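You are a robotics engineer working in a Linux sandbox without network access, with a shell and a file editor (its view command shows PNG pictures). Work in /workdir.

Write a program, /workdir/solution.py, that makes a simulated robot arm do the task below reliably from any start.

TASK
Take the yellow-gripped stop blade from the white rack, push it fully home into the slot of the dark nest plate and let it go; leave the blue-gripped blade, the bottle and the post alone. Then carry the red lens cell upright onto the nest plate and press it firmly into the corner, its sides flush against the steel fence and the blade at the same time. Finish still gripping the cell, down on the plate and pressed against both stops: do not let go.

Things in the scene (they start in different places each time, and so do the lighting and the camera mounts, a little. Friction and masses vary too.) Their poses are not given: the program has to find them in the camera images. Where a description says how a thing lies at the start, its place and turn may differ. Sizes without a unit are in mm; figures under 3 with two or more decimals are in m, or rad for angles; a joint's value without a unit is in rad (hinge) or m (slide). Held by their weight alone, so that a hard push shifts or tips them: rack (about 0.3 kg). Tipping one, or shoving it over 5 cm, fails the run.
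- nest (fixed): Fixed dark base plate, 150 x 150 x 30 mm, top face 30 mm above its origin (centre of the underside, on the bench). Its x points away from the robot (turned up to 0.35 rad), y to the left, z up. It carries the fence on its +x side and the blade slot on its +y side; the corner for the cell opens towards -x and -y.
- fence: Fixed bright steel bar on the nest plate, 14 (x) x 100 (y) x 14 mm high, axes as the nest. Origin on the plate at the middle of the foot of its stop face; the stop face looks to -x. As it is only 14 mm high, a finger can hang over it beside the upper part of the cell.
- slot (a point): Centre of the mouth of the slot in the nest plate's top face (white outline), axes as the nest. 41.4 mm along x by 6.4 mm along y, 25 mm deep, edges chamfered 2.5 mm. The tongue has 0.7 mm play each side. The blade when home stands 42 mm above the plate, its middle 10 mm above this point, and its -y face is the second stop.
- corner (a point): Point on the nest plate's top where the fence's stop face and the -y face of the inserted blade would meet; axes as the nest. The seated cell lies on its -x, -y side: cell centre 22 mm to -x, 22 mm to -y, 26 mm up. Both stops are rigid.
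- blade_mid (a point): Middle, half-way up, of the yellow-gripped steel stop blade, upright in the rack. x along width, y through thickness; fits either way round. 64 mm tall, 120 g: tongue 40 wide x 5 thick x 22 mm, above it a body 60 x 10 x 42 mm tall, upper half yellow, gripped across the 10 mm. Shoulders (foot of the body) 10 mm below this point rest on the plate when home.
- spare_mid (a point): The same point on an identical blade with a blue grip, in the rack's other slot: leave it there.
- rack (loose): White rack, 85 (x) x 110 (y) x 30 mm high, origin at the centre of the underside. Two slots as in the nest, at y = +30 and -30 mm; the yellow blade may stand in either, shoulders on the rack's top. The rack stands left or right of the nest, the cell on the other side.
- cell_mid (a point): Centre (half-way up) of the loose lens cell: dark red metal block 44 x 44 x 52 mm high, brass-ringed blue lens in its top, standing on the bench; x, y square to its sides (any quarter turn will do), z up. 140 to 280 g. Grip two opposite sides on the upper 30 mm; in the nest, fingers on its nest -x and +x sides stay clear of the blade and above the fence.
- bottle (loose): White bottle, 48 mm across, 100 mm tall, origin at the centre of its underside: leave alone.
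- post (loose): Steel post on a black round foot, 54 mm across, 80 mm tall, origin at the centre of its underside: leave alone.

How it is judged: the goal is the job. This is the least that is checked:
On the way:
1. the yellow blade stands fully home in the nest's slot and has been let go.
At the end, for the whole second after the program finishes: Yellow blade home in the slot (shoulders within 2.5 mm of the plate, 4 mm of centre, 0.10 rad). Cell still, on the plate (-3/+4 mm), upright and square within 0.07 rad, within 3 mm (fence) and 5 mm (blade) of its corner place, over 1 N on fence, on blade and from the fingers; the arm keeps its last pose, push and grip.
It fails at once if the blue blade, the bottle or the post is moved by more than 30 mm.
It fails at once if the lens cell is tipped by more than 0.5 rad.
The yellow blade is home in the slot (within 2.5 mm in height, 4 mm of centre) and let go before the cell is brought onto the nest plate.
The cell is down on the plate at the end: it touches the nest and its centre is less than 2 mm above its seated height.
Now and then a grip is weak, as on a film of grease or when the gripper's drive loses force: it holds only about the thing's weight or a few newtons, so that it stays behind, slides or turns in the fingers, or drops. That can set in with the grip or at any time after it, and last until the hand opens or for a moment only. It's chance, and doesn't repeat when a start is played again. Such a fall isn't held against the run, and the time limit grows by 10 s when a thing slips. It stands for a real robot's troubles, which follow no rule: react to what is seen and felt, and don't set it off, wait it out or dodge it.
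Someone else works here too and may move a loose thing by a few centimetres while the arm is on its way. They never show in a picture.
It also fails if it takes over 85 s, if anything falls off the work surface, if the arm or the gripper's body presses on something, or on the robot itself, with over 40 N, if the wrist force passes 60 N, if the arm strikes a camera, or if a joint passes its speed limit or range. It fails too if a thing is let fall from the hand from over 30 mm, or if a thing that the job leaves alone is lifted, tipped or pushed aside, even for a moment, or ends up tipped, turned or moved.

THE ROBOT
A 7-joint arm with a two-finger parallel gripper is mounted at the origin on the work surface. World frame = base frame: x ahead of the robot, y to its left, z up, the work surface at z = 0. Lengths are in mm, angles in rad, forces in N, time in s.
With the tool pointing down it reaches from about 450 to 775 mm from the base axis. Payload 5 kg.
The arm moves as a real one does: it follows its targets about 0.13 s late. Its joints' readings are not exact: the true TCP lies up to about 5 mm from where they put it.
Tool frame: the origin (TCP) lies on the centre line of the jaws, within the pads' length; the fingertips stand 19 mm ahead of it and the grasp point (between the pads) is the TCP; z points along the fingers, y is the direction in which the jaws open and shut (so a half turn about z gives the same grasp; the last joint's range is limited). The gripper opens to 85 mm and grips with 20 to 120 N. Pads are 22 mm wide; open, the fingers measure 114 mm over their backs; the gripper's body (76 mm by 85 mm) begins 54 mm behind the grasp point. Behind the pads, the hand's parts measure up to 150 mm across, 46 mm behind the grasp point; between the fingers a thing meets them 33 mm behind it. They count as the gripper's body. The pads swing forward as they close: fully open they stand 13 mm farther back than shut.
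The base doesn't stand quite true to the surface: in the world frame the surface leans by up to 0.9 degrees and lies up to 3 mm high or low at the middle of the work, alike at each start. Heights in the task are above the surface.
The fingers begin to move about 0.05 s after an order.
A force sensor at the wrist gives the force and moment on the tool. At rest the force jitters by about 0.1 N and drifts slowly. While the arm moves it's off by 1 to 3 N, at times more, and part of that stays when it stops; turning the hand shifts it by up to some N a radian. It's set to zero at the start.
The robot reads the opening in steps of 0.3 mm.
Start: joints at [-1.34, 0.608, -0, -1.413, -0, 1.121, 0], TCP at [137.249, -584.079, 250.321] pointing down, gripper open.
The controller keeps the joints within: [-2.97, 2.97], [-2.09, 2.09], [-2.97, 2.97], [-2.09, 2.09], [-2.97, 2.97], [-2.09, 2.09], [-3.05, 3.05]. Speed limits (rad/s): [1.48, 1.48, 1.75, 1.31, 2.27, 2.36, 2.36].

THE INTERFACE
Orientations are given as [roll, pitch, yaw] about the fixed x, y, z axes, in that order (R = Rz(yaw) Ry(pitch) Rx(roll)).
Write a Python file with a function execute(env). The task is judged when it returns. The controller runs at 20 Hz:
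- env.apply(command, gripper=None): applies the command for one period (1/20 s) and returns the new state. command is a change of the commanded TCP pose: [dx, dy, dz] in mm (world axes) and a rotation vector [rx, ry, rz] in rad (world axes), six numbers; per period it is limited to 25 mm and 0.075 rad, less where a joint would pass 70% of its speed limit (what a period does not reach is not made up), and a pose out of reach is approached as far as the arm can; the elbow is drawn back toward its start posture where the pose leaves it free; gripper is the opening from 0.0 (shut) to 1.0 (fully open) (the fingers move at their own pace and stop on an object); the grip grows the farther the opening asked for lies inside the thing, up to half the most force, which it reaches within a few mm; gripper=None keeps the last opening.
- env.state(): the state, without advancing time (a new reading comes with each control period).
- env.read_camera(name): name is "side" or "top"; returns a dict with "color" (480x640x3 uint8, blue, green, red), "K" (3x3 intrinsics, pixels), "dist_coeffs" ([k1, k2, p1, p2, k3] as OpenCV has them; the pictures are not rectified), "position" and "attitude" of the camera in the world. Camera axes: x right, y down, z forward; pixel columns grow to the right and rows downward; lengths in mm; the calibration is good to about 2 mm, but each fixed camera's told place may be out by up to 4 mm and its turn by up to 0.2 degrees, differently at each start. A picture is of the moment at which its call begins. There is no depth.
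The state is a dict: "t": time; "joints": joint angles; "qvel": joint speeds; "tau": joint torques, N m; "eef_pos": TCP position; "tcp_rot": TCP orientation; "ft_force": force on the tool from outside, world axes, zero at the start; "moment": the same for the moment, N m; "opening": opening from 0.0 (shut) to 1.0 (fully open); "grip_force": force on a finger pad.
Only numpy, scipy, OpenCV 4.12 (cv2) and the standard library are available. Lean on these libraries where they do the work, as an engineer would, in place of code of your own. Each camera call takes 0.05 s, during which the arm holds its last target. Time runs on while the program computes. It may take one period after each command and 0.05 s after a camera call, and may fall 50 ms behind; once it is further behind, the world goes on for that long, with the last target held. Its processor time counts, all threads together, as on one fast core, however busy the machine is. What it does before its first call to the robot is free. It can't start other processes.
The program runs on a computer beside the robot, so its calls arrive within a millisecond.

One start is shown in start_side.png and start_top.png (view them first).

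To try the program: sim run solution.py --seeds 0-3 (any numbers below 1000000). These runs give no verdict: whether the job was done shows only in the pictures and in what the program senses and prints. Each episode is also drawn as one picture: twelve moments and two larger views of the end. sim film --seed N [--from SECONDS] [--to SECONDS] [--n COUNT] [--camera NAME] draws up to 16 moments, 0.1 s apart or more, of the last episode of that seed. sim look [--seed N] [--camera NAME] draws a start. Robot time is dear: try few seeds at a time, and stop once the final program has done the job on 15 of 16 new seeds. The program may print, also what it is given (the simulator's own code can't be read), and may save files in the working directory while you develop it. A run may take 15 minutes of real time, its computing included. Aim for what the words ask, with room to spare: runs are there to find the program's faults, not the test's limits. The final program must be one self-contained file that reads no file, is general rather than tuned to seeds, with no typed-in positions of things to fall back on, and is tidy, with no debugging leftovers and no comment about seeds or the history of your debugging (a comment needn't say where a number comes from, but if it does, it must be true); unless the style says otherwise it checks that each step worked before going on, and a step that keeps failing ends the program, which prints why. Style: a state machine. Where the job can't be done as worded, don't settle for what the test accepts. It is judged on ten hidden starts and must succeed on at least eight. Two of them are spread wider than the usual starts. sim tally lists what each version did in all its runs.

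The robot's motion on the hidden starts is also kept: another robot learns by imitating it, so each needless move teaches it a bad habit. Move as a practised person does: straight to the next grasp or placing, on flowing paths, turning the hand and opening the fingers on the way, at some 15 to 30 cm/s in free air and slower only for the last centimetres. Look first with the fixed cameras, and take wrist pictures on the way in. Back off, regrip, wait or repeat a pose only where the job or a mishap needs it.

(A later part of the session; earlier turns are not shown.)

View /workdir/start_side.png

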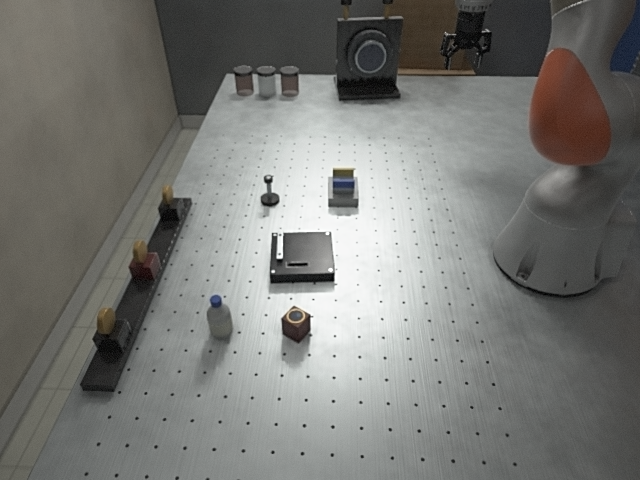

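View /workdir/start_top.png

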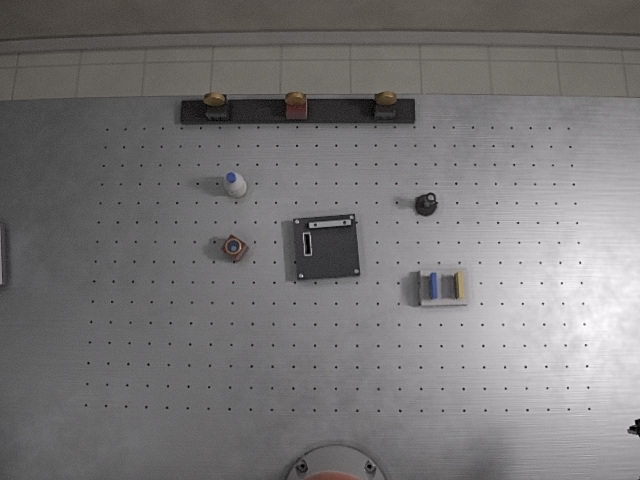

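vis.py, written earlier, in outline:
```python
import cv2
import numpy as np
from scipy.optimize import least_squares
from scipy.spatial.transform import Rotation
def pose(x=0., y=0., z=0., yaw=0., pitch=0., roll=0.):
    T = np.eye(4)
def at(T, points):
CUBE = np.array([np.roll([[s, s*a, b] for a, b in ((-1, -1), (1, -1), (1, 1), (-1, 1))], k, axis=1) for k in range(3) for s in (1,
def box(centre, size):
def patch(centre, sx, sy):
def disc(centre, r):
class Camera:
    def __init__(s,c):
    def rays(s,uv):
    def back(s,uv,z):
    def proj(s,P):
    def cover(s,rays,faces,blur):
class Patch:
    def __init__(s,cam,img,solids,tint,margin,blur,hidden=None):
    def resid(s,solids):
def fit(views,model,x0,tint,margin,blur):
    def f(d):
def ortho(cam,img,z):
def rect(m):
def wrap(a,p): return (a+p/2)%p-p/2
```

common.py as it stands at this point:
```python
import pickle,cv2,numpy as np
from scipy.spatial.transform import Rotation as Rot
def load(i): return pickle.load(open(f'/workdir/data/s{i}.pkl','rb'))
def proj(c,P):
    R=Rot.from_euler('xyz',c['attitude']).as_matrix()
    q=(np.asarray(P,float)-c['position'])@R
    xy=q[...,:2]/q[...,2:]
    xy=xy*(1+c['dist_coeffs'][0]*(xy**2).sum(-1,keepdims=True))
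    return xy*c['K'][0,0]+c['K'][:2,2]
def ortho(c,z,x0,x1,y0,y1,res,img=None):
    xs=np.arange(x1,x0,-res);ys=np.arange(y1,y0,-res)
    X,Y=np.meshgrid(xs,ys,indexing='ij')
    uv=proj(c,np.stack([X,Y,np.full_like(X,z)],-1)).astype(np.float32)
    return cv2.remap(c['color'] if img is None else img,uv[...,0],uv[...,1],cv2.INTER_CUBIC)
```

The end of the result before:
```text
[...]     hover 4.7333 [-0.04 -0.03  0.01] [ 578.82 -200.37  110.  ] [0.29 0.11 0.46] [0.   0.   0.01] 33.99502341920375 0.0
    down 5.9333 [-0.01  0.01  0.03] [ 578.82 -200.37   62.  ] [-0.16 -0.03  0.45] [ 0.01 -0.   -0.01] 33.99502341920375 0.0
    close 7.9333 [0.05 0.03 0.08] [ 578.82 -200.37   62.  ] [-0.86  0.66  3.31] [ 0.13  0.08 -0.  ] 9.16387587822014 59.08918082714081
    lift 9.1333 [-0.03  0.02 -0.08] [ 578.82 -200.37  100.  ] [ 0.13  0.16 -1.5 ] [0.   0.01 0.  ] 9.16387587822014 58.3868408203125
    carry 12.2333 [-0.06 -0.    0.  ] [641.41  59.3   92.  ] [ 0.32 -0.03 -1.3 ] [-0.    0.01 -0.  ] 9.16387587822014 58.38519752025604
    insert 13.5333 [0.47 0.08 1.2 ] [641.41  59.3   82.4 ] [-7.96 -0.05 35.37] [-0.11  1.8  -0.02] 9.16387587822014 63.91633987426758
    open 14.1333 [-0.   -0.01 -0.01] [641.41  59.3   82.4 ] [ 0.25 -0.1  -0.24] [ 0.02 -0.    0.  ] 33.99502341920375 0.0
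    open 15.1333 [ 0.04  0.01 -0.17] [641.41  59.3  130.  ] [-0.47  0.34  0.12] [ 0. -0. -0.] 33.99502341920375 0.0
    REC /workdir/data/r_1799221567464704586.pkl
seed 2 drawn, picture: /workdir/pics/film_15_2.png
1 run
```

```bash
cd /workdir; cat > v1.py <<'E'
import sys,pickle,glob;from vis import *
np.set_printoptions(precision=2,suppress=True,linewidth=200)
f=sorted(glob.glob('data/r_*'))[-1];log,pics,_=pickle.load(open(f,'rb'))
cams={'top':Camera(pics[0][3]),'side':Camera(pics[1][3])};B=pose(0,0,-4.7,0,-0.0049)
rows={'top':[],'side':[]}
for tag,n,st,c in pics[2:]:
    T=np.linalg.inv(B)@pose(*st['eef_pos'],*st['tcp_rot'][::-1]);u,v=cams[n].proj(T[:3,3]);h=45 if n=='side' else 90
    im=cv2.resize(cv2.getRectSubPix(c['color'],(2*h,2*h),(u,v)),(450,450),interpolation=cv2.INTER_CUBIC);cv2.circle(im,(225,225),2,(0,0,255),-1);rows[n].append(im)
al=rows['side']+rows['top'];al+=[al[0]*0]*(-len(al)%4)
cv2.imwrite('pics/z.png',np.vstack([np.hstack(al[i:i+4]) for i in range(0,len(al),4)]))
for tag,c,g,s in log:
    if tag in('close','insert','lift','hover'): print(tag,round(s['t'],2),np.array(c[:3]),g and round(g*85,1),s['eef_pos'],s['ft_force'],s['moment'],round(s['opening']*85,1),round(s['grip_force'],1))
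E
python3 v1.py
```

View /workdir/pics/z.png

```text
hover 3.28 [ 0.41  0.61 -0.3 ] 34.0 [ 497.99 -320.35  167.74] [ 0.09 -0.4  -0.13] [0.   0.01 0.  ] 34.0 0.0
hover 3.33 [ 1.17  1.75 -0.87] 34.0 [ 498.13 -320.17  167.64] [-0.08 -0.78  0.22] [-0.02  0.02  0.01] 34.0 0.0
hover 3.38 [ 1.87  2.8  -1.39] 34.0 [ 498.62 -319.48  167.28] [-0.21 -0.99  0.47] [-0.03  0.02  0.01] 34.0 0.0
hover 3.43 [ 2.5   3.73 -1.85] 34.0 [ 499.65 -317.97  166.52] [-0.66 -0.73  0.39] [-0.03  0.03  0.  ] 34.0 0.0
hover 3.48 [ 3.06  4.57 -2.27] 34.0 [ 501.33 -315.5   165.31] [-0.7  -0.77  0.56] [-0.03  0.03  0.01] 34.0 0.0
hover 3.53 [ 3.54  5.3  -2.63] 34.0 [ 503.56 -312.18  163.64] [ 0.35 -0.59  0.58] [-0.04  0.04 -0.  ] 34.0 0.0
hover 3.58 [ 3.96  5.92 -2.94] 34.0 [ 506.37 -308.02  161.56] [-0.05 -0.94  1.02] [-0.04  0.03  0.01] 34.0 0.0
hover 3.63 [ 4.31  6.44 -3.2 ] 34.0 [ 509.69 -303.08  159.11] [-0.58 -0.82  0.37] [-0.03  0.01 -0.  ] 34.0 0.0
hover 3.68 [ 4.59  6.86 -3.41] 34.0 [ 513.43 -297.51  156.33] [-0.68 -1.78  0.93] [-0.03  0.02  0.  ] 34.0 0.0
hover 3.73 [ 4.8   7.17 -3.56] 34.0 [ 517.57 -291.36  153.28] [-0.65 -0.96  0.18] [-0.02  0.01  0.  ] 34.0 0.0
hover 3.78 [ 4.94  7.38 -3.67] 34.0 [ 522.   -284.76  150.  ] [-1.06  0.57  0.65] [-0.    0.01  0.  ] 34.0 0.0
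hover 3.83 [ 5.01  7.48 -3.72] 34.0 [ 526.66 -277.82  146.55] [-0.71  0.03  0.85] [-0.01  0.01 -0.01] 34.0 0.0
hover 3.88 [ 5.01  7.48 -3.72] 34.0 [ 531.5  -270.6   142.96] [-0.45  0.62  0.78] [-0.01  0.01 -0.  ] 34.0 0.0
hover 3.93 [ 4.94  7.38 -3.67] 34.0 [ 536.42 -263.25  139.32] [0.64 0.48 0.36] [-0.01 -0.   -0.02] 34.0 0.0
hover 3.98 [ 4.8   7.17 -3.56] 34.0 [ 541.36 -255.86  135.65] [ 0.92  0.91 -0.26] [ 0.01 -0.    0.01] 34.0 0.0
hover 4.03 [ 4.59  6.86 -3.41] 34.0 [ 546.26 -248.53  132.01] [ 1.59 -0.28 -0.62] [0.01 0.   0.01] 34.0 0.0
hover 4.08 [ 4.31  6.44 -3.2 ] 34.0 [ 551.04 -241.35  128.45] [ 0.4  -0.68 -0.39] [ 0.02 -0.01  0.01] 34.0 0.0
hover 4.13 [ 3.96  5.92 -2.94] 34.0 [ 555.63 -234.46  125.03] [-0.28 -0.18 -0.33] [ 0.02 -0.01 -0.01] 34.0 0.0
hover 4.18 [ 3.54  5.3  -2.63] 34.0 [ 559.97 -227.93  121.8 ] [-1.43  0.8   0.36] [ 0.02 -0.01 -0.01] 34.0 0.0
hover 4.23 [ 3.06  4.57 -2.27] 34.0 [ 563.99 -221.88  118.81] [ 0.15  0.73 -0.08] [ 0.02 -0.01 -0.  ] 34.0 0.0
hover 4.28 [ 2.5   3.73 -1.85] 34.0 [ 567.61 -216.42  116.11] [ 1.16  1.28 -0.09] [ 0.03 -0.02  0.01] 34.0 0.0
hover 4.33 [ 1.87  2.8  -1.39] 34.0 [ 570.76 -211.64  113.73] [ 1.4   0.82 -0.53] [ 0.04 -0.02  0.01] 34.0 0.0
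hover 4.38 [ 1.17  1.75 -0.87] 34.0 [ 573.39 -207.68  111.77] [ 0.21  0.75 -0.36] [ 0.03 -0.02  0.01] 34.0 0.0
hover 4.43 [ 0.41  0.61 -0.3 ] 34.0 [ 575.41 -204.59  110.24] [ 0.24  1.16 -0.38] [ 0.05 -0.03  0.  ] 34.0 0.0
hover 4.48 [0. 0. 0.] None [ 576.78 -202.48  109.21] [ 0.22  1.12 -0.18] [ 0.05 -0.04 -0.  ] 34.0 0.0
hover 4.53 [0. 0. 0.] None [ 577.56 -201.31  108.62] [-0.32  0.71  0.35] [ 0.03 -0.   -0.01] 34.0 0.0
hover 4.58 [0. 0. 0.] None [ 577.93 -200.78  108.35] [0.09 0.57 0.48] [ 0.01 -0.01  0.  ] 34.0 0.0
hover 4.63 [0. 0. 0.] None [ 578.11 -200.55  108.23] [0.13 0.24 0.3 ] [-0. -0.  0.] 34.0 0.0
hover 4.68 [0. 0. 0.] None [ 578.2  -200.44  108.17] [ 0.05 -0.08  0.3 ] [-0.    0.    0.01] 34.0 0.0
hover 4.73 [0. 0. 0.] None [ 578.24 -200.4   108.15] [0.29 0.11 0.46] [0.   0.   0.01] 34.0 0.0
close 6.08 [0. 0. 0.] 30.0 [ 578.51 -200.37   60.13] [-0.15 -0.14  0.32] [ 0. -0.  0.] 34.0 0.0
close 6.13 [0. 0. 0.] 29.0 [ 578.51 -200.36   60.13] [-0.05  0.08  0.39] [-0.01  0.02  0.  ] 30.2 0.0
close 6.18 [0. 0. 0.] 28.0 [ 578.51 -200.37   60.13] [-0.16  0.08  0.43] [-0.01 -0.01  0.01] 29.0 0.0
close 6.23 [0. 0. 0.] 27.0 [ 578.51 -200.38   60.14] [-0.03  0.01  0.37] [-0.    0.01  0.  ] 28.1 0.0
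close 6.28 [0. 0. 0.] 26.0 [ 578.5  -200.36   60.13] [-0.12  0.09  0.42] [ 0.01  0.   -0.  ] 26.9 0.0
close 6.33 [0. 0. 0.] 25.0 [ 578.5  -200.37   60.13] [ 0.04 -0.06  0.33] [-0.01  0.   -0.  ] 26.0 0.0
close 6.38 [0. 0. 0.] 24.0 [ 578.52 -200.37   60.13] [-0.08  0.    0.54] [-0.  0.  0.] 25.1 0.0
close 6.43 [0. 0. 0.] 23.0 [ 578.51 -200.36   60.13] [ 0.02 -0.11  0.54] [-0.01  0.   -0.  ] 23.9 0.0
close 6.48 [0. 0. 0.] 22.0 [ 578.51 -200.38   60.13] [-0.04 -0.04  0.43] [ 0.01 -0.01  0.  ] 23.1 0.0
close 6.53 [0. 0. 0.] 21.0 [ 578.51 -200.37   60.13] [ 0.13 -0.03  0.43] [0.   0.01 0.  ] 22.2 0.0
close 6.58 [0. 0. 0.] 20.0 [ 578.5  -200.37   60.13] [ 0.02 -0.07  0.34] [-0.    0.01  0.  ] 21.0 0.0
close 6.63 [0. 0. 0.] 19.0 [ 578.5  -200.38   60.12] [-0.1   0.06  0.28] [-0.   -0.01 -0.  ] 20.1 0.0
close 6.68 [0. 0. 0.] 18.0 [ 578.52 -200.37   60.14] [-0.15  0.05  0.29] [-0.01  0.01 -0.01] 18.9 0.0
close 6.73 [0. 0. 0.] 17.0 [ 578.51 -200.37   60.13] [-0.13 -0.07  0.5 ] [ 0.    0.01 -0.  ] 18.0 0.0
close 6.78 [0. 0. 0.] 16.0 [ 578.51 -200.36   60.13] [-0.09 -0.21  0.38] [0.   0.01 0.  ] 17.1 0.0
close 6.83 [0. 0. 0.] 15.0 [ 578.51 -200.36   60.13] [-0.05  0.35  0.61] [ 0.05 -0.01 -0.01] 16.0 0.1
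close 6.88 [0. 0. 0.] 14.0 [ 578.52 -200.34   60.13] [0.02 0.07 0.33] [ 0.    0.01 -0.  ] 15.1 0.0
close 6.93 [0. 0. 0.] 13.0 [ 578.53 -200.33   60.14] [0.17 0.88 0.83] [ 0.19 -0.05  0.01] 13.9 0.5
close 6.98 [0. 0. 0.] 12.0 [ 578.54 -200.31   60.14] [0.2  0.99 0.78] [ 0.2  -0.06 -0.  ] 13.0 0.5
close 7.03 [0. 0. 0.] 11.0 [ 578.55 -200.29   60.15] [0.19 1.26 0.25] [ 0.16 -0.05  0.01] 12.1 0.5
close 7.08 [0. 0. 0.] 10.0 [ 578.52 -200.29   60.12] [-0.24  0.67  0.39] [ 0.07 -0.01 -0.01] 10.9 0.2
close 7.13 [0. 0. 0.] 9.0 [ 578.52 -200.3    60.12] [-0.06  0.19  0.44] [ 0.02 -0.01  0.  ] 10.1 0.0
close 7.18 [0. 0. 0.] 8.0 [ 578.54 -200.35   60.17] [-0.3   0.29  1.15] [ 0.05  0.   -0.01] 9.5 26.9
close 7.23 [0. 0. 0.] 7.0 [ 578.56 -200.35   60.22] [-0.78  0.46  2.84] [ 0.11  0.09 -0.01] 9.2 55.3
close 7.28 [0. 0. 0.] 6.0 [ 578.57 -200.35   60.23] [-1.    0.62  3.41] [ 0.12  0.1  -0.  ] 9.2 59.1
close 7.33 [0. 0. 0.] 5.0 [ 578.56 -200.35   60.23] [-0.79  0.73  3.35] [ 0.12  0.1  -0.01] 9.2 59.1
close 7.38 [0. 0. 0.] 4.0 [ 578.57 -200.34   60.23] [-0.66  0.65  3.38] [0.12 0.1  0.  ] 9.2 59.1
close 7.43 [0. 0. 0.] 3.0 [ 578.56 -200.35   60.22] [-0.81  0.63  3.44] [0.13 0.09 0.01] 9.2 59.1
close 7.48 [0. 0. 0.] 2.0 [ 578.56 -200.35   60.22] [-0.83  0.78  3.31] [0.12 0.1  0.  ] 9.2 59.1
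close 7.53 [0. 0. 0.] 1.0 [ 578.56 -200.35   60.22] [-0.69  0.61  3.5 ] [ 0.13  0.08 -0.01] 9.2 59.1
close 7.58 [0. 0. 0.] 0 [ 578.56 -200.35   60.22] [-0.7   0.86  3.31] [ 0.13  0.1  -0.  ] 9.2 59.1
close 7.63 [0. 0. 0.] 0 [ 578.56 -200.34   60.22] [-0.81  0.7   3.14] [0.13 0.09 0.  ] 9.2 59.1
close 7.68 [0. 0. 0.] 0 [ 578.56 -200.35   60.22] [-0.81  0.52  3.31] [0.15 0.08 0.  ] 9.2 59.1
close 7.73 [0. 0. 0.] 0 [ 578.56 -200.35   60.22] [-0.75  0.72  3.28] [ 0.14  0.09 -0.01] 9.2 59.1
close 7.78 [0. 0. 0.] 0 [ 578.57 -200.34   60.23] [-0.92  0.66  3.29] [ 0.14  0.09 -0.01] 9.2 59.1
close 7.83 [0. 0. 0.] 0 [ 578.56 -200.34   60.22] [-0.71  0.7   3.22] [ 0.14  0.08 -0.01] 9.2 59.1
close 7.88 [0. 0. 0.] 0 [ 578.56 -200.34   60.22] [-0.84  0.66  3.07] [0.14 0.08 0.  ] 9.2 59.1
close 7.93 [0. 0. 0.] 0 [ 578.56 -200.34   60.21] [-0.86  0.66  3.31] [ 0.13  0.08 -0.  ] 9.2 59.1
lift 8.08 [-0.   -0.    0.43] None [ 578.55 -200.34   60.22] [-0.68  0.8   2.35] [0.13 0.04 0.  ] 9.2 59.0
lift 8.13 [-0.01 -0.    1.21] None [ 578.51 -200.32   60.3 ] [-0.3   0.54 -1.22] [ 0.09 -0.03 -0.01] 9.2 58.5
lift 8.18 [-0.01 -0.    1.87] None [ 578.44 -200.31   60.75] [-0.22  0.17 -1.48] [ 0.1  -0.02  0.01] 9.2 58.5
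lift 8.23 [-0.01 -0.    2.43] None [ 578.41 -200.3    61.77] [-0.34  0.51 -1.64] [ 0.08 -0.02  0.  ] 9.2 58.5
lift 8.28 [-0.01 -0.    2.88] None [ 578.4 -200.3   63.4] [-0.21  0.37 -1.69] [ 0.09 -0.01  0.01] 9.2 58.5
lift 8.33 [-0.02 -0.    3.21] None [ 578.39 -200.3    65.55] [ 0.21  0.39 -1.77] [ 0.1  -0.01  0.  ] 9.2 58.5
lift 8.38 [-0.02 -0.    3.43] None [ 578.39 -200.32   68.19] [ 0.32  0.51 -1.43] [ 0.1  -0.01  0.  ] 9.2 58.5
lift 8.43 [-0.02 -0.    3.54] None [ 578.39 -200.31   71.17] [ 0.66  0.05 -1.88] [ 0.1  -0.01  0.01] 9.2 58.5
lift 8.48 [-0.02 -0.    3.54] None [ 578.4  -200.32   74.44] [ 0.72  0.02 -1.39] [ 0.1  -0.02  0.01] 9.2 58.5
lift 8.53 [-0.02 -0.    3.43] None [ 578.39 -200.32   77.84] [ 0.41  0.64 -1.3 ] [ 0.07 -0.02 -0.  ] 9.2 58.5
lift 8.58 [-0.02 -0.    3.21] None [ 578.37 -200.35   81.28] [ 0.07 -0.21 -2.18] [ 0.02 -0.01 -0.01] 9.2 58.4
lift 8.63 [-0.01 -0.    2.88] None [ 578.37 -200.37   84.67] [ 0.29 -0.49 -1.25] [0.   0.   0.02] 9.2 58.4
lift 8.68 [-0.01 -0.    2.43] None [ 578.38 -200.37   87.87] [ 0.24  0.3  -1.11] [ 0.02  0.   -0.  ] 9.2 58.4
lift 8.73 [-0.01 -0.    1.87] None [ 578.37 -200.37   90.77] [ 0.71 -0.1  -1.87] [0.01 0.   0.01] 9.2 58.4
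lift 8.78 [-0.01 -0.    1.21] None [ 578.36 -200.38   93.27] [ 0.21 -0.25 -1.2 ] [ 0.01  0.01 -0.  ] 9.2 58.4
lift 8.83 [-0.   -0.    0.43] None [ 578.36 -200.38   95.26] [-0.03 -0.3  -0.3 ] [-0.    0.01  0.  ] 9.2 58.4
lift 8.88 [0. 0. 0.] None [ 578.36 -200.38   96.63] [ 0.16  0.23 -0.75] [ 0.   -0.   -0.01] 9.2 58.4
lift 8.93 [0. 0. 0.] None [ 578.36 -200.38   97.41] [ 0.48  0.24 -1.24] [ 0.    0.01 -0.  ] 9.2 58.4
lift 8.98 [0. 0. 0.] None [ 578.34 -200.37   97.79] [ 0.3   0.16 -1.25] [-0.    0.01  0.01] 9.2 58.4
lift 9.03 [0. 0. 0.] None [ 578.32 -200.36   97.96] [-0.05  0.21 -1.56] [ 0. -0. -0.] 9.2 58.4
lift 9.08 [0. 0. 0.] None [ 578.31 -200.36   98.03] [ 0.25  0.34 -1.47] [0.01 0.   0.01] 9.2 58.4
lift 9.13 [0. 0. 0.] None [ 578.3  -200.35   98.06] [ 0.13  0.16 -1.5 ] [0.   0.01 0.  ] 9.2 58.4
insert 12.38 [ 0.   0.  -0.6] None [640.91  59.3   90.38] [ 0.1  -0.01 -1.22] [ 0.01  0.   -0.  ] 9.2 58.4
insert 12.43 [ 0.   0.  -0.6] None [640.93  59.3   90.21] [ 0.03 -0.12 -1.09] [ 0.01 -0.    0.01] 9.2 58.4
insert 12.48 [ 0.   0.  -0.6] None [640.93  59.29  89.84] [ 0.22 -0.24 -1.36] [0.02 0.   0.01] 9.2 58.4
insert 12.53 [ 0.   0.  -0.6] None [640.94  59.29  89.34] [ 0.12 -0.16 -1.42] [ 0.01  0.01 -0.  ] 9.2 58.4
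insert 12.58 [ 0.   0.  -0.6] None [640.93  59.29  88.77] [ 0.01 -0.25 -1.48] [ 0.01  0.01 -0.  ] 9.2 58.4
insert 12.63 [ 0.   0.  -0.6] None [640.93  59.29  88.2 ] [-0.17 -0.47 -1.11] [ 0.01 -0.   -0.01] 9.2 58.4
insert 12.68 [ 0.   0.  -0.6] None [640.93  59.29  87.61] [-0.23 -0.18 -0.77] [0.01 0.01 0.01] 9.2 58.4
insert 12.73 [ 0.   0.  -0.6] None [640.93  59.29  87.01] [ 0.25 -0.17 -1.05] [ 0.    0.01 -0.  ] 9.2 58.4
insert 12.78 [ 0.   0.  -0.6] None [640.94  59.29  86.42] [ 0.13  0.32 -1.14] [ 0.    0.01 -0.  ] 9.2 58.4
insert 12.83 [ 0.   0.  -0.6] None [640.94  59.3   85.81] [-0.3   0.17 -0.73] [ 0.01  0.01 -0.01] 9.2 58.4
insert 12.88 [ 0.   0.  -0.6] None [640.94  59.3   85.21] [-0.12  0.26 -1.01] [ 0.02  0.   -0.  ] 9.2 58.4
insert 12.93 [ 0.   0.  -0.6] None [640.94  59.3   84.62] [-0.21 -0.35 -1.05] [ 0.01  0.01 -0.  ] 9.2 58.4
insert 12.98 [ 0.   0.  -0.6] None [640.94  59.29  84.01] [ 0.01 -0.23 -1.27] [ 0.01  0.   -0.01] 9.2 58.4
insert 13.03 [ 0.   0.  -0.6] None [640.94  59.3   83.41] [ 0.14  0.17 -1.5 ] [-0.  0.  0.] 9.2 58.4
insert 13.08 [ 0.   0.  -0.6] None [640.96  59.29  82.82] [ 0.26  0.03 -1.38] [ 0.02  0.   -0.  ] 9.2 58.4
insert 13.13 [ 0.   0.  -0.6] None [640.99  59.3   82.29] [-2.68 -0.1  14.48] [-0.06  0.62 -0.  ] 9.2 60.6
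insert 13.18 [0. 0. 0.] None [641.18  59.32  82.16] [-5.06 -0.19 25.72] [-0.05  1.15 -0.01] 9.2 62.4
insert 13.23 [0. 0. 0.] None [641.35  59.36  82.1 ] [-6.14  0.06 30.97] [-0.07  1.37 -0.02] 9.2 63.2
insert 13.28 [0. 0. 0.] None [641.43  59.37  82.06] [-6.9  -0.08 33.47] [-0.08  1.59 -0.02] 9.2 63.6
insert 13.33 [0. 0. 0.] None [641.45  59.38  82.05] [-7.63 -0.14 34.72] [-0.1   1.71 -0.01] 9.2 63.8
insert 13.38 [0. 0. 0.] None [641.46  59.38  82.05] [-7.83 -0.23 35.21] [-0.1   1.76 -0.02] 9.2 63.9
insert 13.43 [0. 0. 0.] None [641.46  59.38  82.04] [-7.91 -0.22 35.45] [-0.1   1.79 -0.02] 9.2 63.9
insert 13.48 [0. 0. 0.] None [641.47  59.38  82.04] [-7.96 -0.26 35.61] [-0.1   1.78 -0.03] 9.2 63.9
insert 13.53 [0. 0. 0.] None [641.47  59.38  82.04] [-7.96 -0.05 35.37] [-0.11  1.8  -0.02] 9.2 63.9
```

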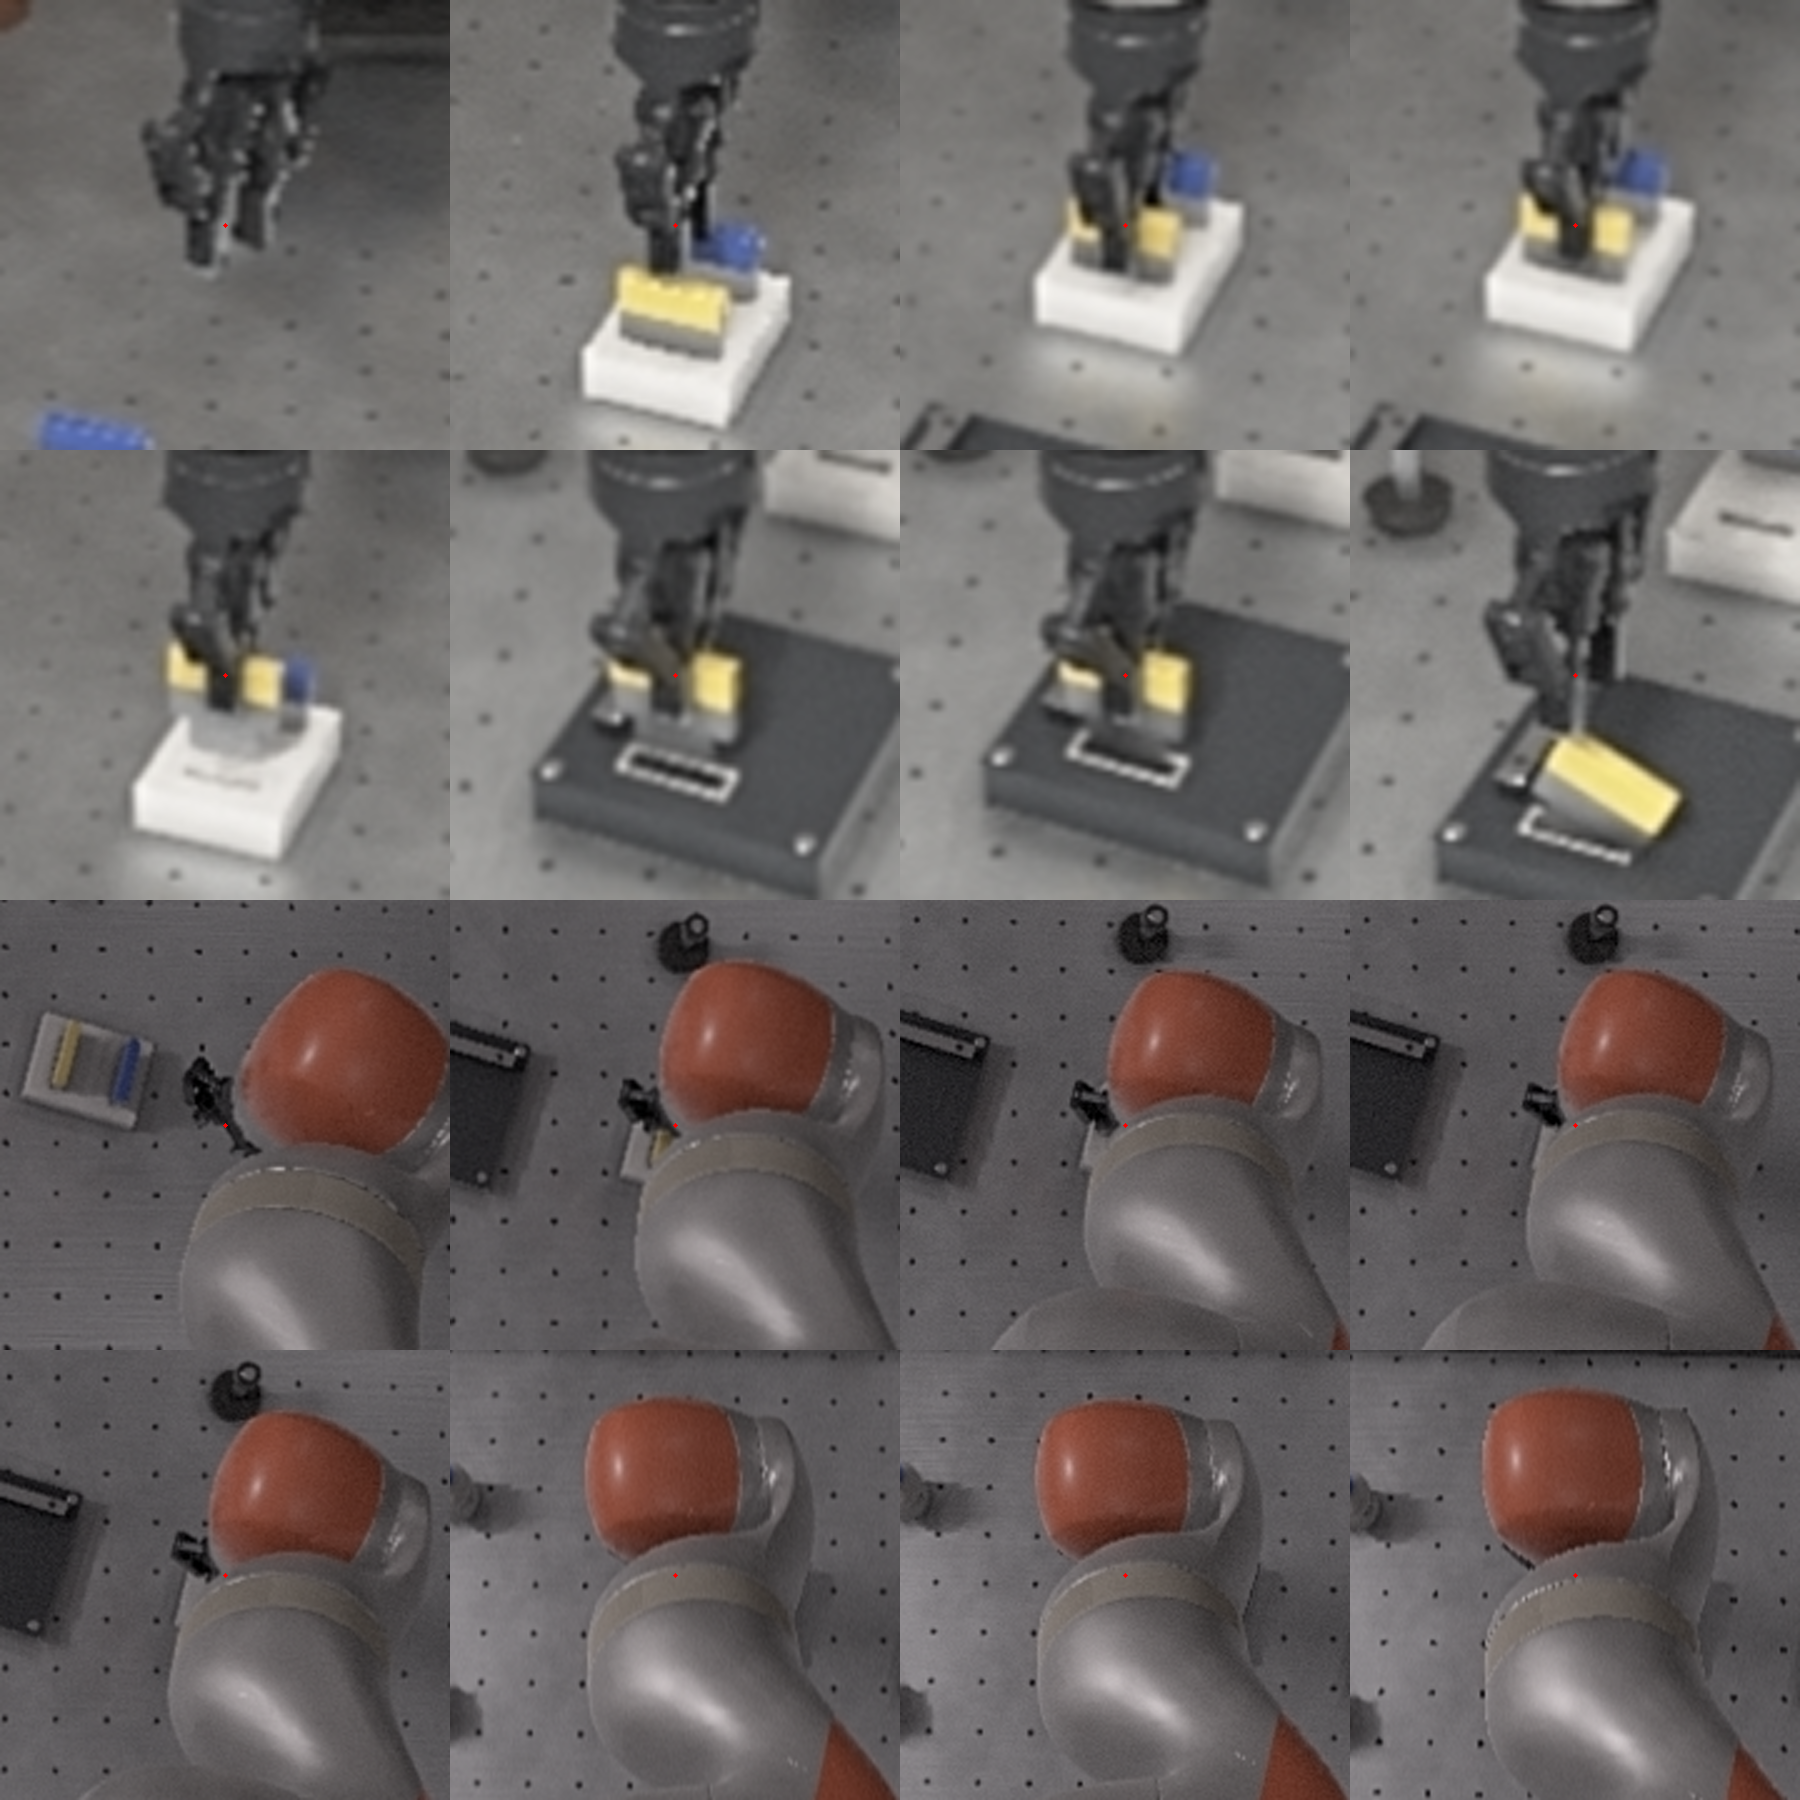

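```bash
cd /workdir; cat > solution.py <<'E'
"""Put the yellow stop blade into the nest, then press the lens cell into the corner.

Both cameras are referred to the bench through its hole pattern, and things are found by
fitting box models to the pictures. The arm's position error and the place of a thing in
the fingers are estimated together from touches and from the side camera. Job is the state
machine. Poses are 4x4 matrices in the bench frame; units are mm, rad, N and s.
"""
from collections import Counter, deque, namedtuple

import cv2
import numpy as np
from scipy.optimize import least_squares
from scipy.spatial.transform import Rotation

cv2.setNumThreads(1)


class Failure(Exception):
    """The job cannot go on."""


class Mishap(Exception):
    """A step went wrong; the state machine goes on at a recovery state."""


# ---------------------------------------------------------------- geometry

X, Y, Z = np.eye(3)


def turn(rotvec):
    return cv2.Rodrigues(np.asarray(rotvec, float))[0]


def turn_between(a, b):
    """Rotation vector that takes the orientation of pose a to that of pose b."""
    return Rotation.from_matrix(b[:3, :3] @ a[:3, :3].T).as_rotvec()


def pose(position=(0, 0, 0), rotation=np.eye(3)):
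    T = np.eye(4)
    T[:3, :3], T[:3, 3] = rotation, position
    return T


def upright(x, y, z, yaw):
    return pose((x, y, z), turn(yaw * Z))


def moved(T, shift=0.0, rotvec=(0, 0, 0)):
    """Pose T shifted, and turned about its own origin, in bench axes."""
    return pose(T[:3, 3] + shift, turn(rotvec) @ T[:3, :3])


def at(T, points):
    return np.asarray(points, float) @ T[:3, :3].T + T[:3, 3]


def yaw_of(T):
    return np.arctan2(T[1, 0], T[0, 0])


def wrap(value, period):
    return (value + period / 2) % period - period / 2


def unit(v):
    return v / np.linalg.norm(v, axis=-1, keepdims=True)


# A solid is an array of faces, each with its corners counter-clockwise seen from outside.
CUBE = np.array([np.roll([[s, s * a, b] for a, b in ((-1, -1), (1, -1), (1, 1), (-1, 1))], k, axis=1)
                 for k in range(3) for s in (1, -1)], float)


def box(centre, size):
    return np.add(centre, CUBE * np.divide(size, 2))


def plate(centre, length, width):
    return box(centre, (length, width, 0))[4:5]


def disc(centre, radius):
    a = np.arange(8) * np.pi / 4
    return np.add(centre, 1.05 * radius * np.c_[np.cos(a), np.sin(a), 0 * a])[None]


def bar(a, b, width, thickness):
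    """Box that holds the points a and b, with its width along x."""
    length = np.linalg.norm(b - a)
    axis = (b - a) / length
    side = unit(np.cross(axis, X))
    frame = pose((a + b) / 2, np.c_[np.cross(side, axis), side, axis])
    return at(frame, box((0, 0, 0), (width, thickness, length + thickness)))


# ---------------------------------------------------------------- the things

HOLE_PITCH = 50.0
PLATE_TOP = 30.0                        # of the nest and of the rack
SLOT = np.array([10.0, 45.0, 30.0])     # in the nest's frame, measured in the pictures
CORNER = np.array([45.0, 40.0, 30.0])
FENCE = box((52, -13, 37), (14, 100, 14))
TONGUE = 22.0
BLADE_SHOULDER = 10.0                   # below the blade's middle
BLADE_STEEL = [box((0, 0, -21), (40, 5, 22)), box((0, 0, 0.5), (60, 10, 21))]
CELL_HALF = np.array([22.0, 22.0, 26.0])

# solids: painted in order; tint: weights of blue, green and red that make the thing stand
# out; blur: of that tint in the pictures, in pixels; hull: box around the whole thing.
Model = namedtuple("Model", "name solids tint blur hull")
NEST = Model("nest",
             [plate((0, 0, 30), 150, 150), plate(SLOT, 56.5, 18), plate(SLOT, 51, 12.5), FENCE,
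              np.concatenate([plate((x, y, 32), 8, 8) for x in (-66, 66) for y in (-66, 66)])],
             (0.33, 0.33, 0.33), 0.3, box((0, 0, 15), (150, 150, 30)))
BLADE = Model("blade", [box((0, 0, 21.5), (60, 10, 21))], (-1, 0.5, 0.5), 1.5, box((0, 0, 0), (60, 10, 64)))
CELL = Model("cell", [box((0, 0, 0), 2 * CELL_HALF), disc((0, 0, 27), 19), disc((0, 0, 27), 15)],
             (-0.2, -0.8, 1), 1.5, box((0, 0, 0), 2 * CELL_HALF))

# ---------------------------------------------------------------- the robot's shape

LINKS = (360, 0, 420, 0, 400, 0, 280.3)
JOINT_AXES = (Z, Y, Z, -Y, Z, Y, Z)
JOINT_SPEEDS = np.array([1.48, 1.48, 1.75, 1.31, 2.27, 2.36, 2.36])
STROKE = 85.0
FINGERTIP = 19.0


def joint_frames(joints):
    """Origins and axes of the seven joints, and the TCP, in the base frame."""
    R, p, origins, axes = np.eye(3), np.zeros(3), [], []
    for angle, axis, link in zip(joints, JOINT_AXES, LINKS):
        origins.append(p)
        axes.append(R @ axis)
        R = R @ turn(angle * axis)
        p = p + link * R[:, 2]
    return np.array(origins), np.array(axes), p


def finger_solids(opening):
    """Pads and links of both fingers in the tool frame."""
    swing = np.arcsin((opening / 2 - 5.7) / 57.5)
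    inner = np.array([0, 13.2, -83.4])
    outer = np.array([0, 30.6, -89.4])
    knuckle = inner + 57.5 * np.array([0, np.sin(swing), np.cos(swing)])
    heel = knuckle + (0, 18, -6.5)
    crank = outer + turn((0.7 - swing) * X) @ (0, 31.5, -3.8)
    finger = [box(knuckle + (0, -3.5, 26), (22, 8, 38)), bar(knuckle + (0, 2, 0), knuckle + (0, 2, 18), 15, 10),
              bar(knuckle, heel, 27, 12), bar(inner, knuckle, 39, 11),
              bar(heel, crank, 27, 12), bar(outer, crank, 22, 14)]
    return finger + [part * (-1, -1, 1) for part in finger]


PALM = box((0, 0, -110), (64, 76, 80))
E
cat > t2.py <<'E'
import pickle,glob,vis
from solution import *
f=sorted(glob.glob('data/r_*'))[0];log,pics,_=pickle.load(open(f,'rb'))
cam=vis.Camera(pics[1][3]);B=vis.pose(0,0,-4.7,0,-0.0049)
al=[]
for tag,n,st,c in pics[2:]:
    if n!='side':continue
    T=np.linalg.inv(B)@vis.pose(*st['eef_pos'],*st['tcp_rot'][::-1]);T[:3,3]+=(0,-3,0);u,v=np.round(cam.proj(T[:3,3]+(0,0,30))).astype(int);h=36;k=6
    im=cv2.resize(c['color'][v-h:v+h,u-h:u+h],None,fx=k,fy=k,interpolation=cv2.INTER_CUBIC);im=np.clip(im*1.4,0,255).astype(np.uint8)
    for s in finger_solids(st['opening']*85)+[PALM]:
        uv=(cam.proj(at(T,s.reshape(-1,3)))-(u-h,v-h)+.5)*k
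        cv2.polylines(im,[cv2.convexHull(uv.astype(np.int32))],True,(0,0,255),1)
    al.append(im)
    print(joint_frames(st['joints'])[2]-st['eef_pos'])
cv2.imwrite('pics/z.png',np.vstack([np.hstack(al[i:i+4]) for i in range(0,len(al),4)]))
E
python3 t2.py
cat > t3.py <<'E'
from vis import *;from common import load
np.set_printoptions(precision=2,suppress=True,linewidth=200)
D=[]
for i in range(14):
    d=load(i);top=Camera(d['top'][0]);side=Camera(d['side'][0]);n,b,c=detect(top,d['top'][0]['color'])
    V=[(top,np.mean([c['color'] for c in d['top']],0)),(side,np.mean([c['color'] for c in d['side']],0))]
    bm=lambda p:[at(pose(p[0],p[1],40,p[2]),box((0,0,p[3]),(p[4],10.5,p[5])))]
    best=[]
    for bl in (1.2,1.5,1.8,2.1):
        x,ps=fit(V,bm,[*b,21.5,60,21],YELLOW,4,bl);best.append((np.sqrt(np.mean([np.mean((p.pred-p.val)**2) for p in ps])),bl,*x[3:],*(x[:3]-b)))
    print(np.array(min(best)))
E
OMP_NUM_THREADS=1 python3 t3.py
```

View /workdir/pics/z.png

```text
[-4.88965048e-04 -1.59326146e-06  9.99988045e-02]
[-4.90015796e-04 -8.71210716e-07  9.99987994e-02]
[-4.88482868e-04 -8.02686117e-07  9.99988069e-02]
[-4.95014929e-04 -2.76948202e-06  9.99987748e-02]
[-4.81099114e-04 -2.48175860e-06  9.99988427e-02]
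[-4.80184534e-04  5.63612659e-07  9.99988471e-02]
[-5.77245166e-04 -1.15381263e-05  9.99983333e-02]
[-4.97871372e-04  1.56151742e-07  9.99987606e-02]
[ 5.57  2.1  22.06 64.44 22.08  0.65  0.12  0.  ]
[ 6.73  2.1  21.49 66.61 22.58  0.52  0.43 -0.01]
[ 4.55  2.1  23.12 63.96 22.86 -0.66  1.17 -0.01]
[ 5.9   2.1  21.52 65.38 23.03  0.93  0.44 -0.01]
[ 1.66  1.8  22.73 61.79 19.41 -0.24  0.74 -0.01]
[ 1.33  2.1  21.83 60.64 20.65 -0.26 -0.38  0.01]
[ 1.02  1.8  22.18 60.15 19.73 -0.2  -0.5  -0.  ]
[ 4.02  2.1  21.94 63.34 19.93  0.77  0.27  0.  ]
[ 1.03  2.1  22.46 61.3  19.98 -0.16 -0.54  0.  ]
[ 0.97  2.1  21.69 60.26 21.52  1.09 -0.21 -0.  ]
[ 5.15  2.1  22.05 65.59 21.99  0.83 -0.05  0.01]
[ 1.03  2.1  22.45 60.68 20.43 -0.64 -0.3   0.  ]
[ 1.98  2.1  22.74 61.91 20.61 -0.81  1.07 -0.  ]
[ 3.16  2.1  22.57 62.22 21.38 -0.32  0.83 -0.  ]
```

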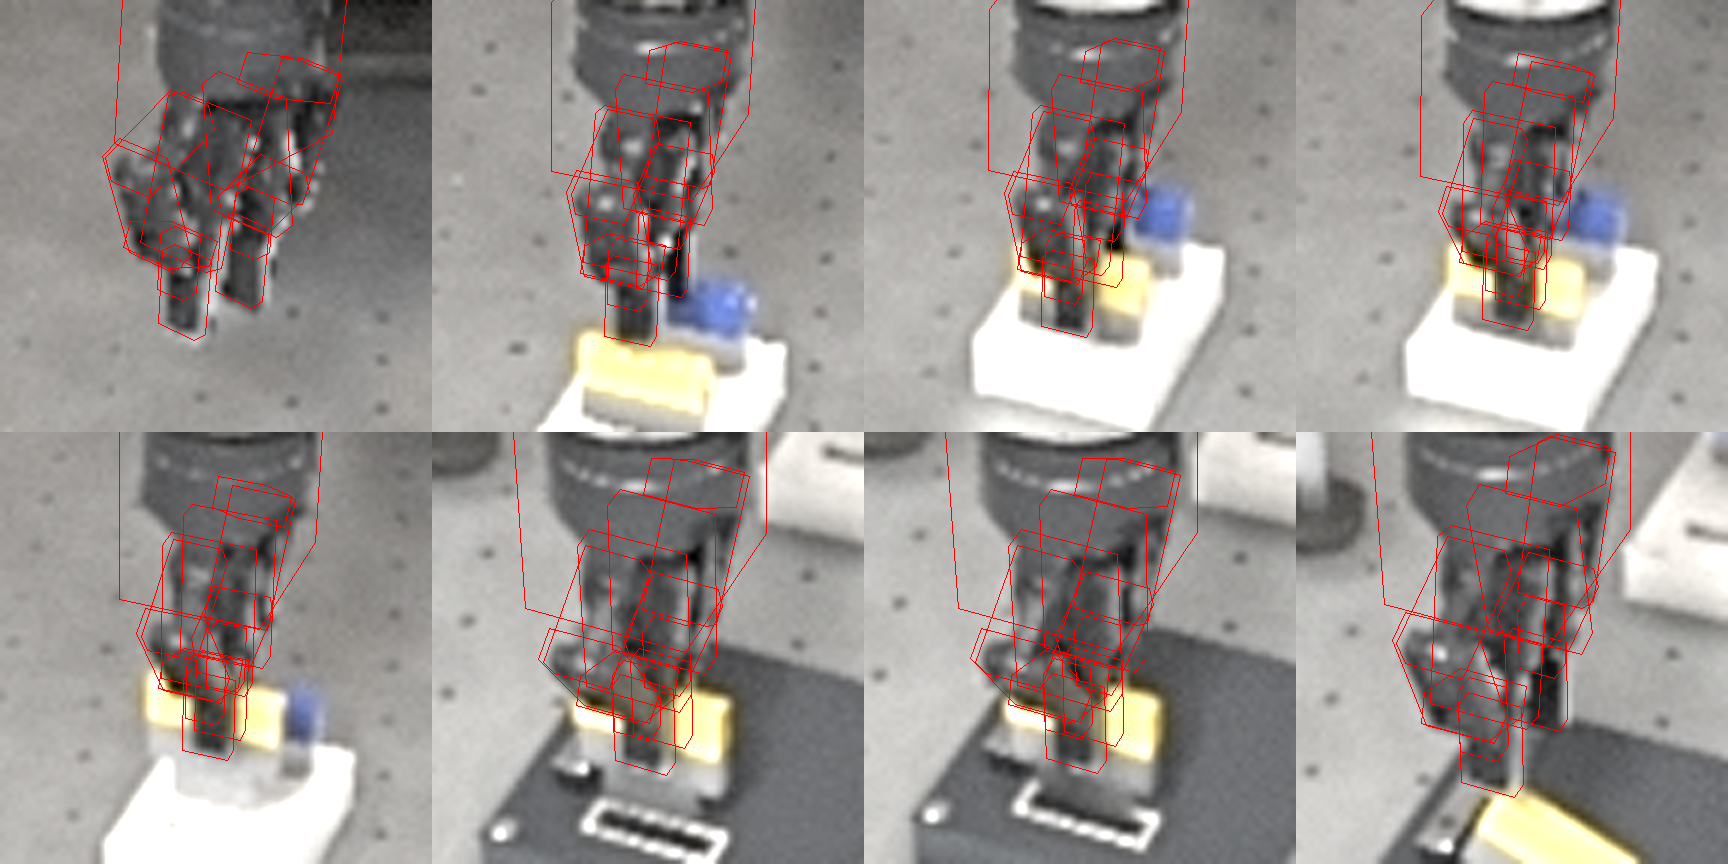

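```bash
cd /workdir; cat > t3.py <<'E'
from vis import *;from common import load
np.set_printoptions(precision=2,suppress=True,linewidth=200)
D=[]
for i in range(14):
    d=load(i);top=Camera(d['top'][0]);side=Camera(d['side'][0]);n,b,c=detect(top,d['top'][0]['color']);D.append((d,top,side,b))
for gam in (1,2.2):
 for clip in (0,1):
  for bl in (1.6,1.9,2.2):
   R=[]
   for d,top,side,b in D:
    V=[]
    for cam,k in((top,'top'),(side,'side')):
        im=(d[k][0]['color']*cam.gain/255)**gam;y=im@[-1,.5,.5]
        if clip: y=np.maximum(y,0)
        V.append((cam,np.dstack([y,y,y])/cam.gain))
    bm=lambda p:[at(pose(p[0],p[1],40,p[2]),box((0,0,21.5),(60,10,21)))]
    x,p0=fit(V[:1],bm,b,GREY,4,bl)
    bm2=lambda p:[at(pose(x[0],x[1],40,x[2]),box((p[0],0,p[1]),(p[2],10,p[3])))]
    y,ps=fit(V[1:],bm2,[0,21.5,60,21],GREY,4,bl)
    R.append([*y,*[np.std(p.pred-p.val)/p.val.max()*100 for p in p0+ps]])
   print(gam,clip,bl,np.mean(R,0),np.std(R,0))
E
OMP_NUM_THREADS=1 python3 t3.py
```

```text
1 0 1.6 [ 0.35 22.58 62.43 22.44  2.9   5.88] [0.75 0.46 2.19 1.7  0.59 2.61]
1 0 1.9 [ 0.38 22.33 63.1  22.04  2.33  5.25] [0.89 0.39 2.37 1.41 0.42 2.74]
1 0 2.2 [ 0.41 22.25 63.99 21.91  2.59  5.17] [1.05 0.38 2.65 1.4  0.22 2.66]
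1 1 1.6 [ 0.27 22.34 60.74 21.2   2.9   3.2 ] [0.53 0.69 0.88 1.09 0.59 0.49]
1 1 1.9 [ 0.3  22.17 61.25 20.84  2.33  2.76] [0.6  0.61 0.93 0.92 0.42 0.75]
1 1 2.2 [ 0.31 22.13 61.86 20.5   2.59  2.93] [0.69 0.59 0.98 0.95 0.22 0.84]
2.2 0 1.6 [ 0.13 21.53 62.48 21.44  4.48  5.22] [0.68 0.56 1.89 0.69 0.79 1.72]
2.2 0 1.9 [ 0.13 21.45 63.31 21.56  4.92  5.53] [0.86 0.91 2.17 1.02 0.97 1.93]
2.2 0 2.2 [ 0.07 21.42 64.25 21.73  5.74  6.09] [1.06 1.33 2.47 1.48 1.07 1.96]
2.2 1 1.6 [ 0.11 21.52 61.62 20.9   4.48  4.12] [0.58 0.62 1.65 1.08 0.79 1.19]
2.2 1 1.9 [ 0.09 21.48 62.26 20.95  4.92  4.7 ] [0.7  0.96 1.85 1.45 0.97 1.42]
2.2 1 2.2 [ 0.02 21.5  63.01 21.    5.74  5.45] [0.86 1.42 2.05 1.97 1.07 1.53]
```

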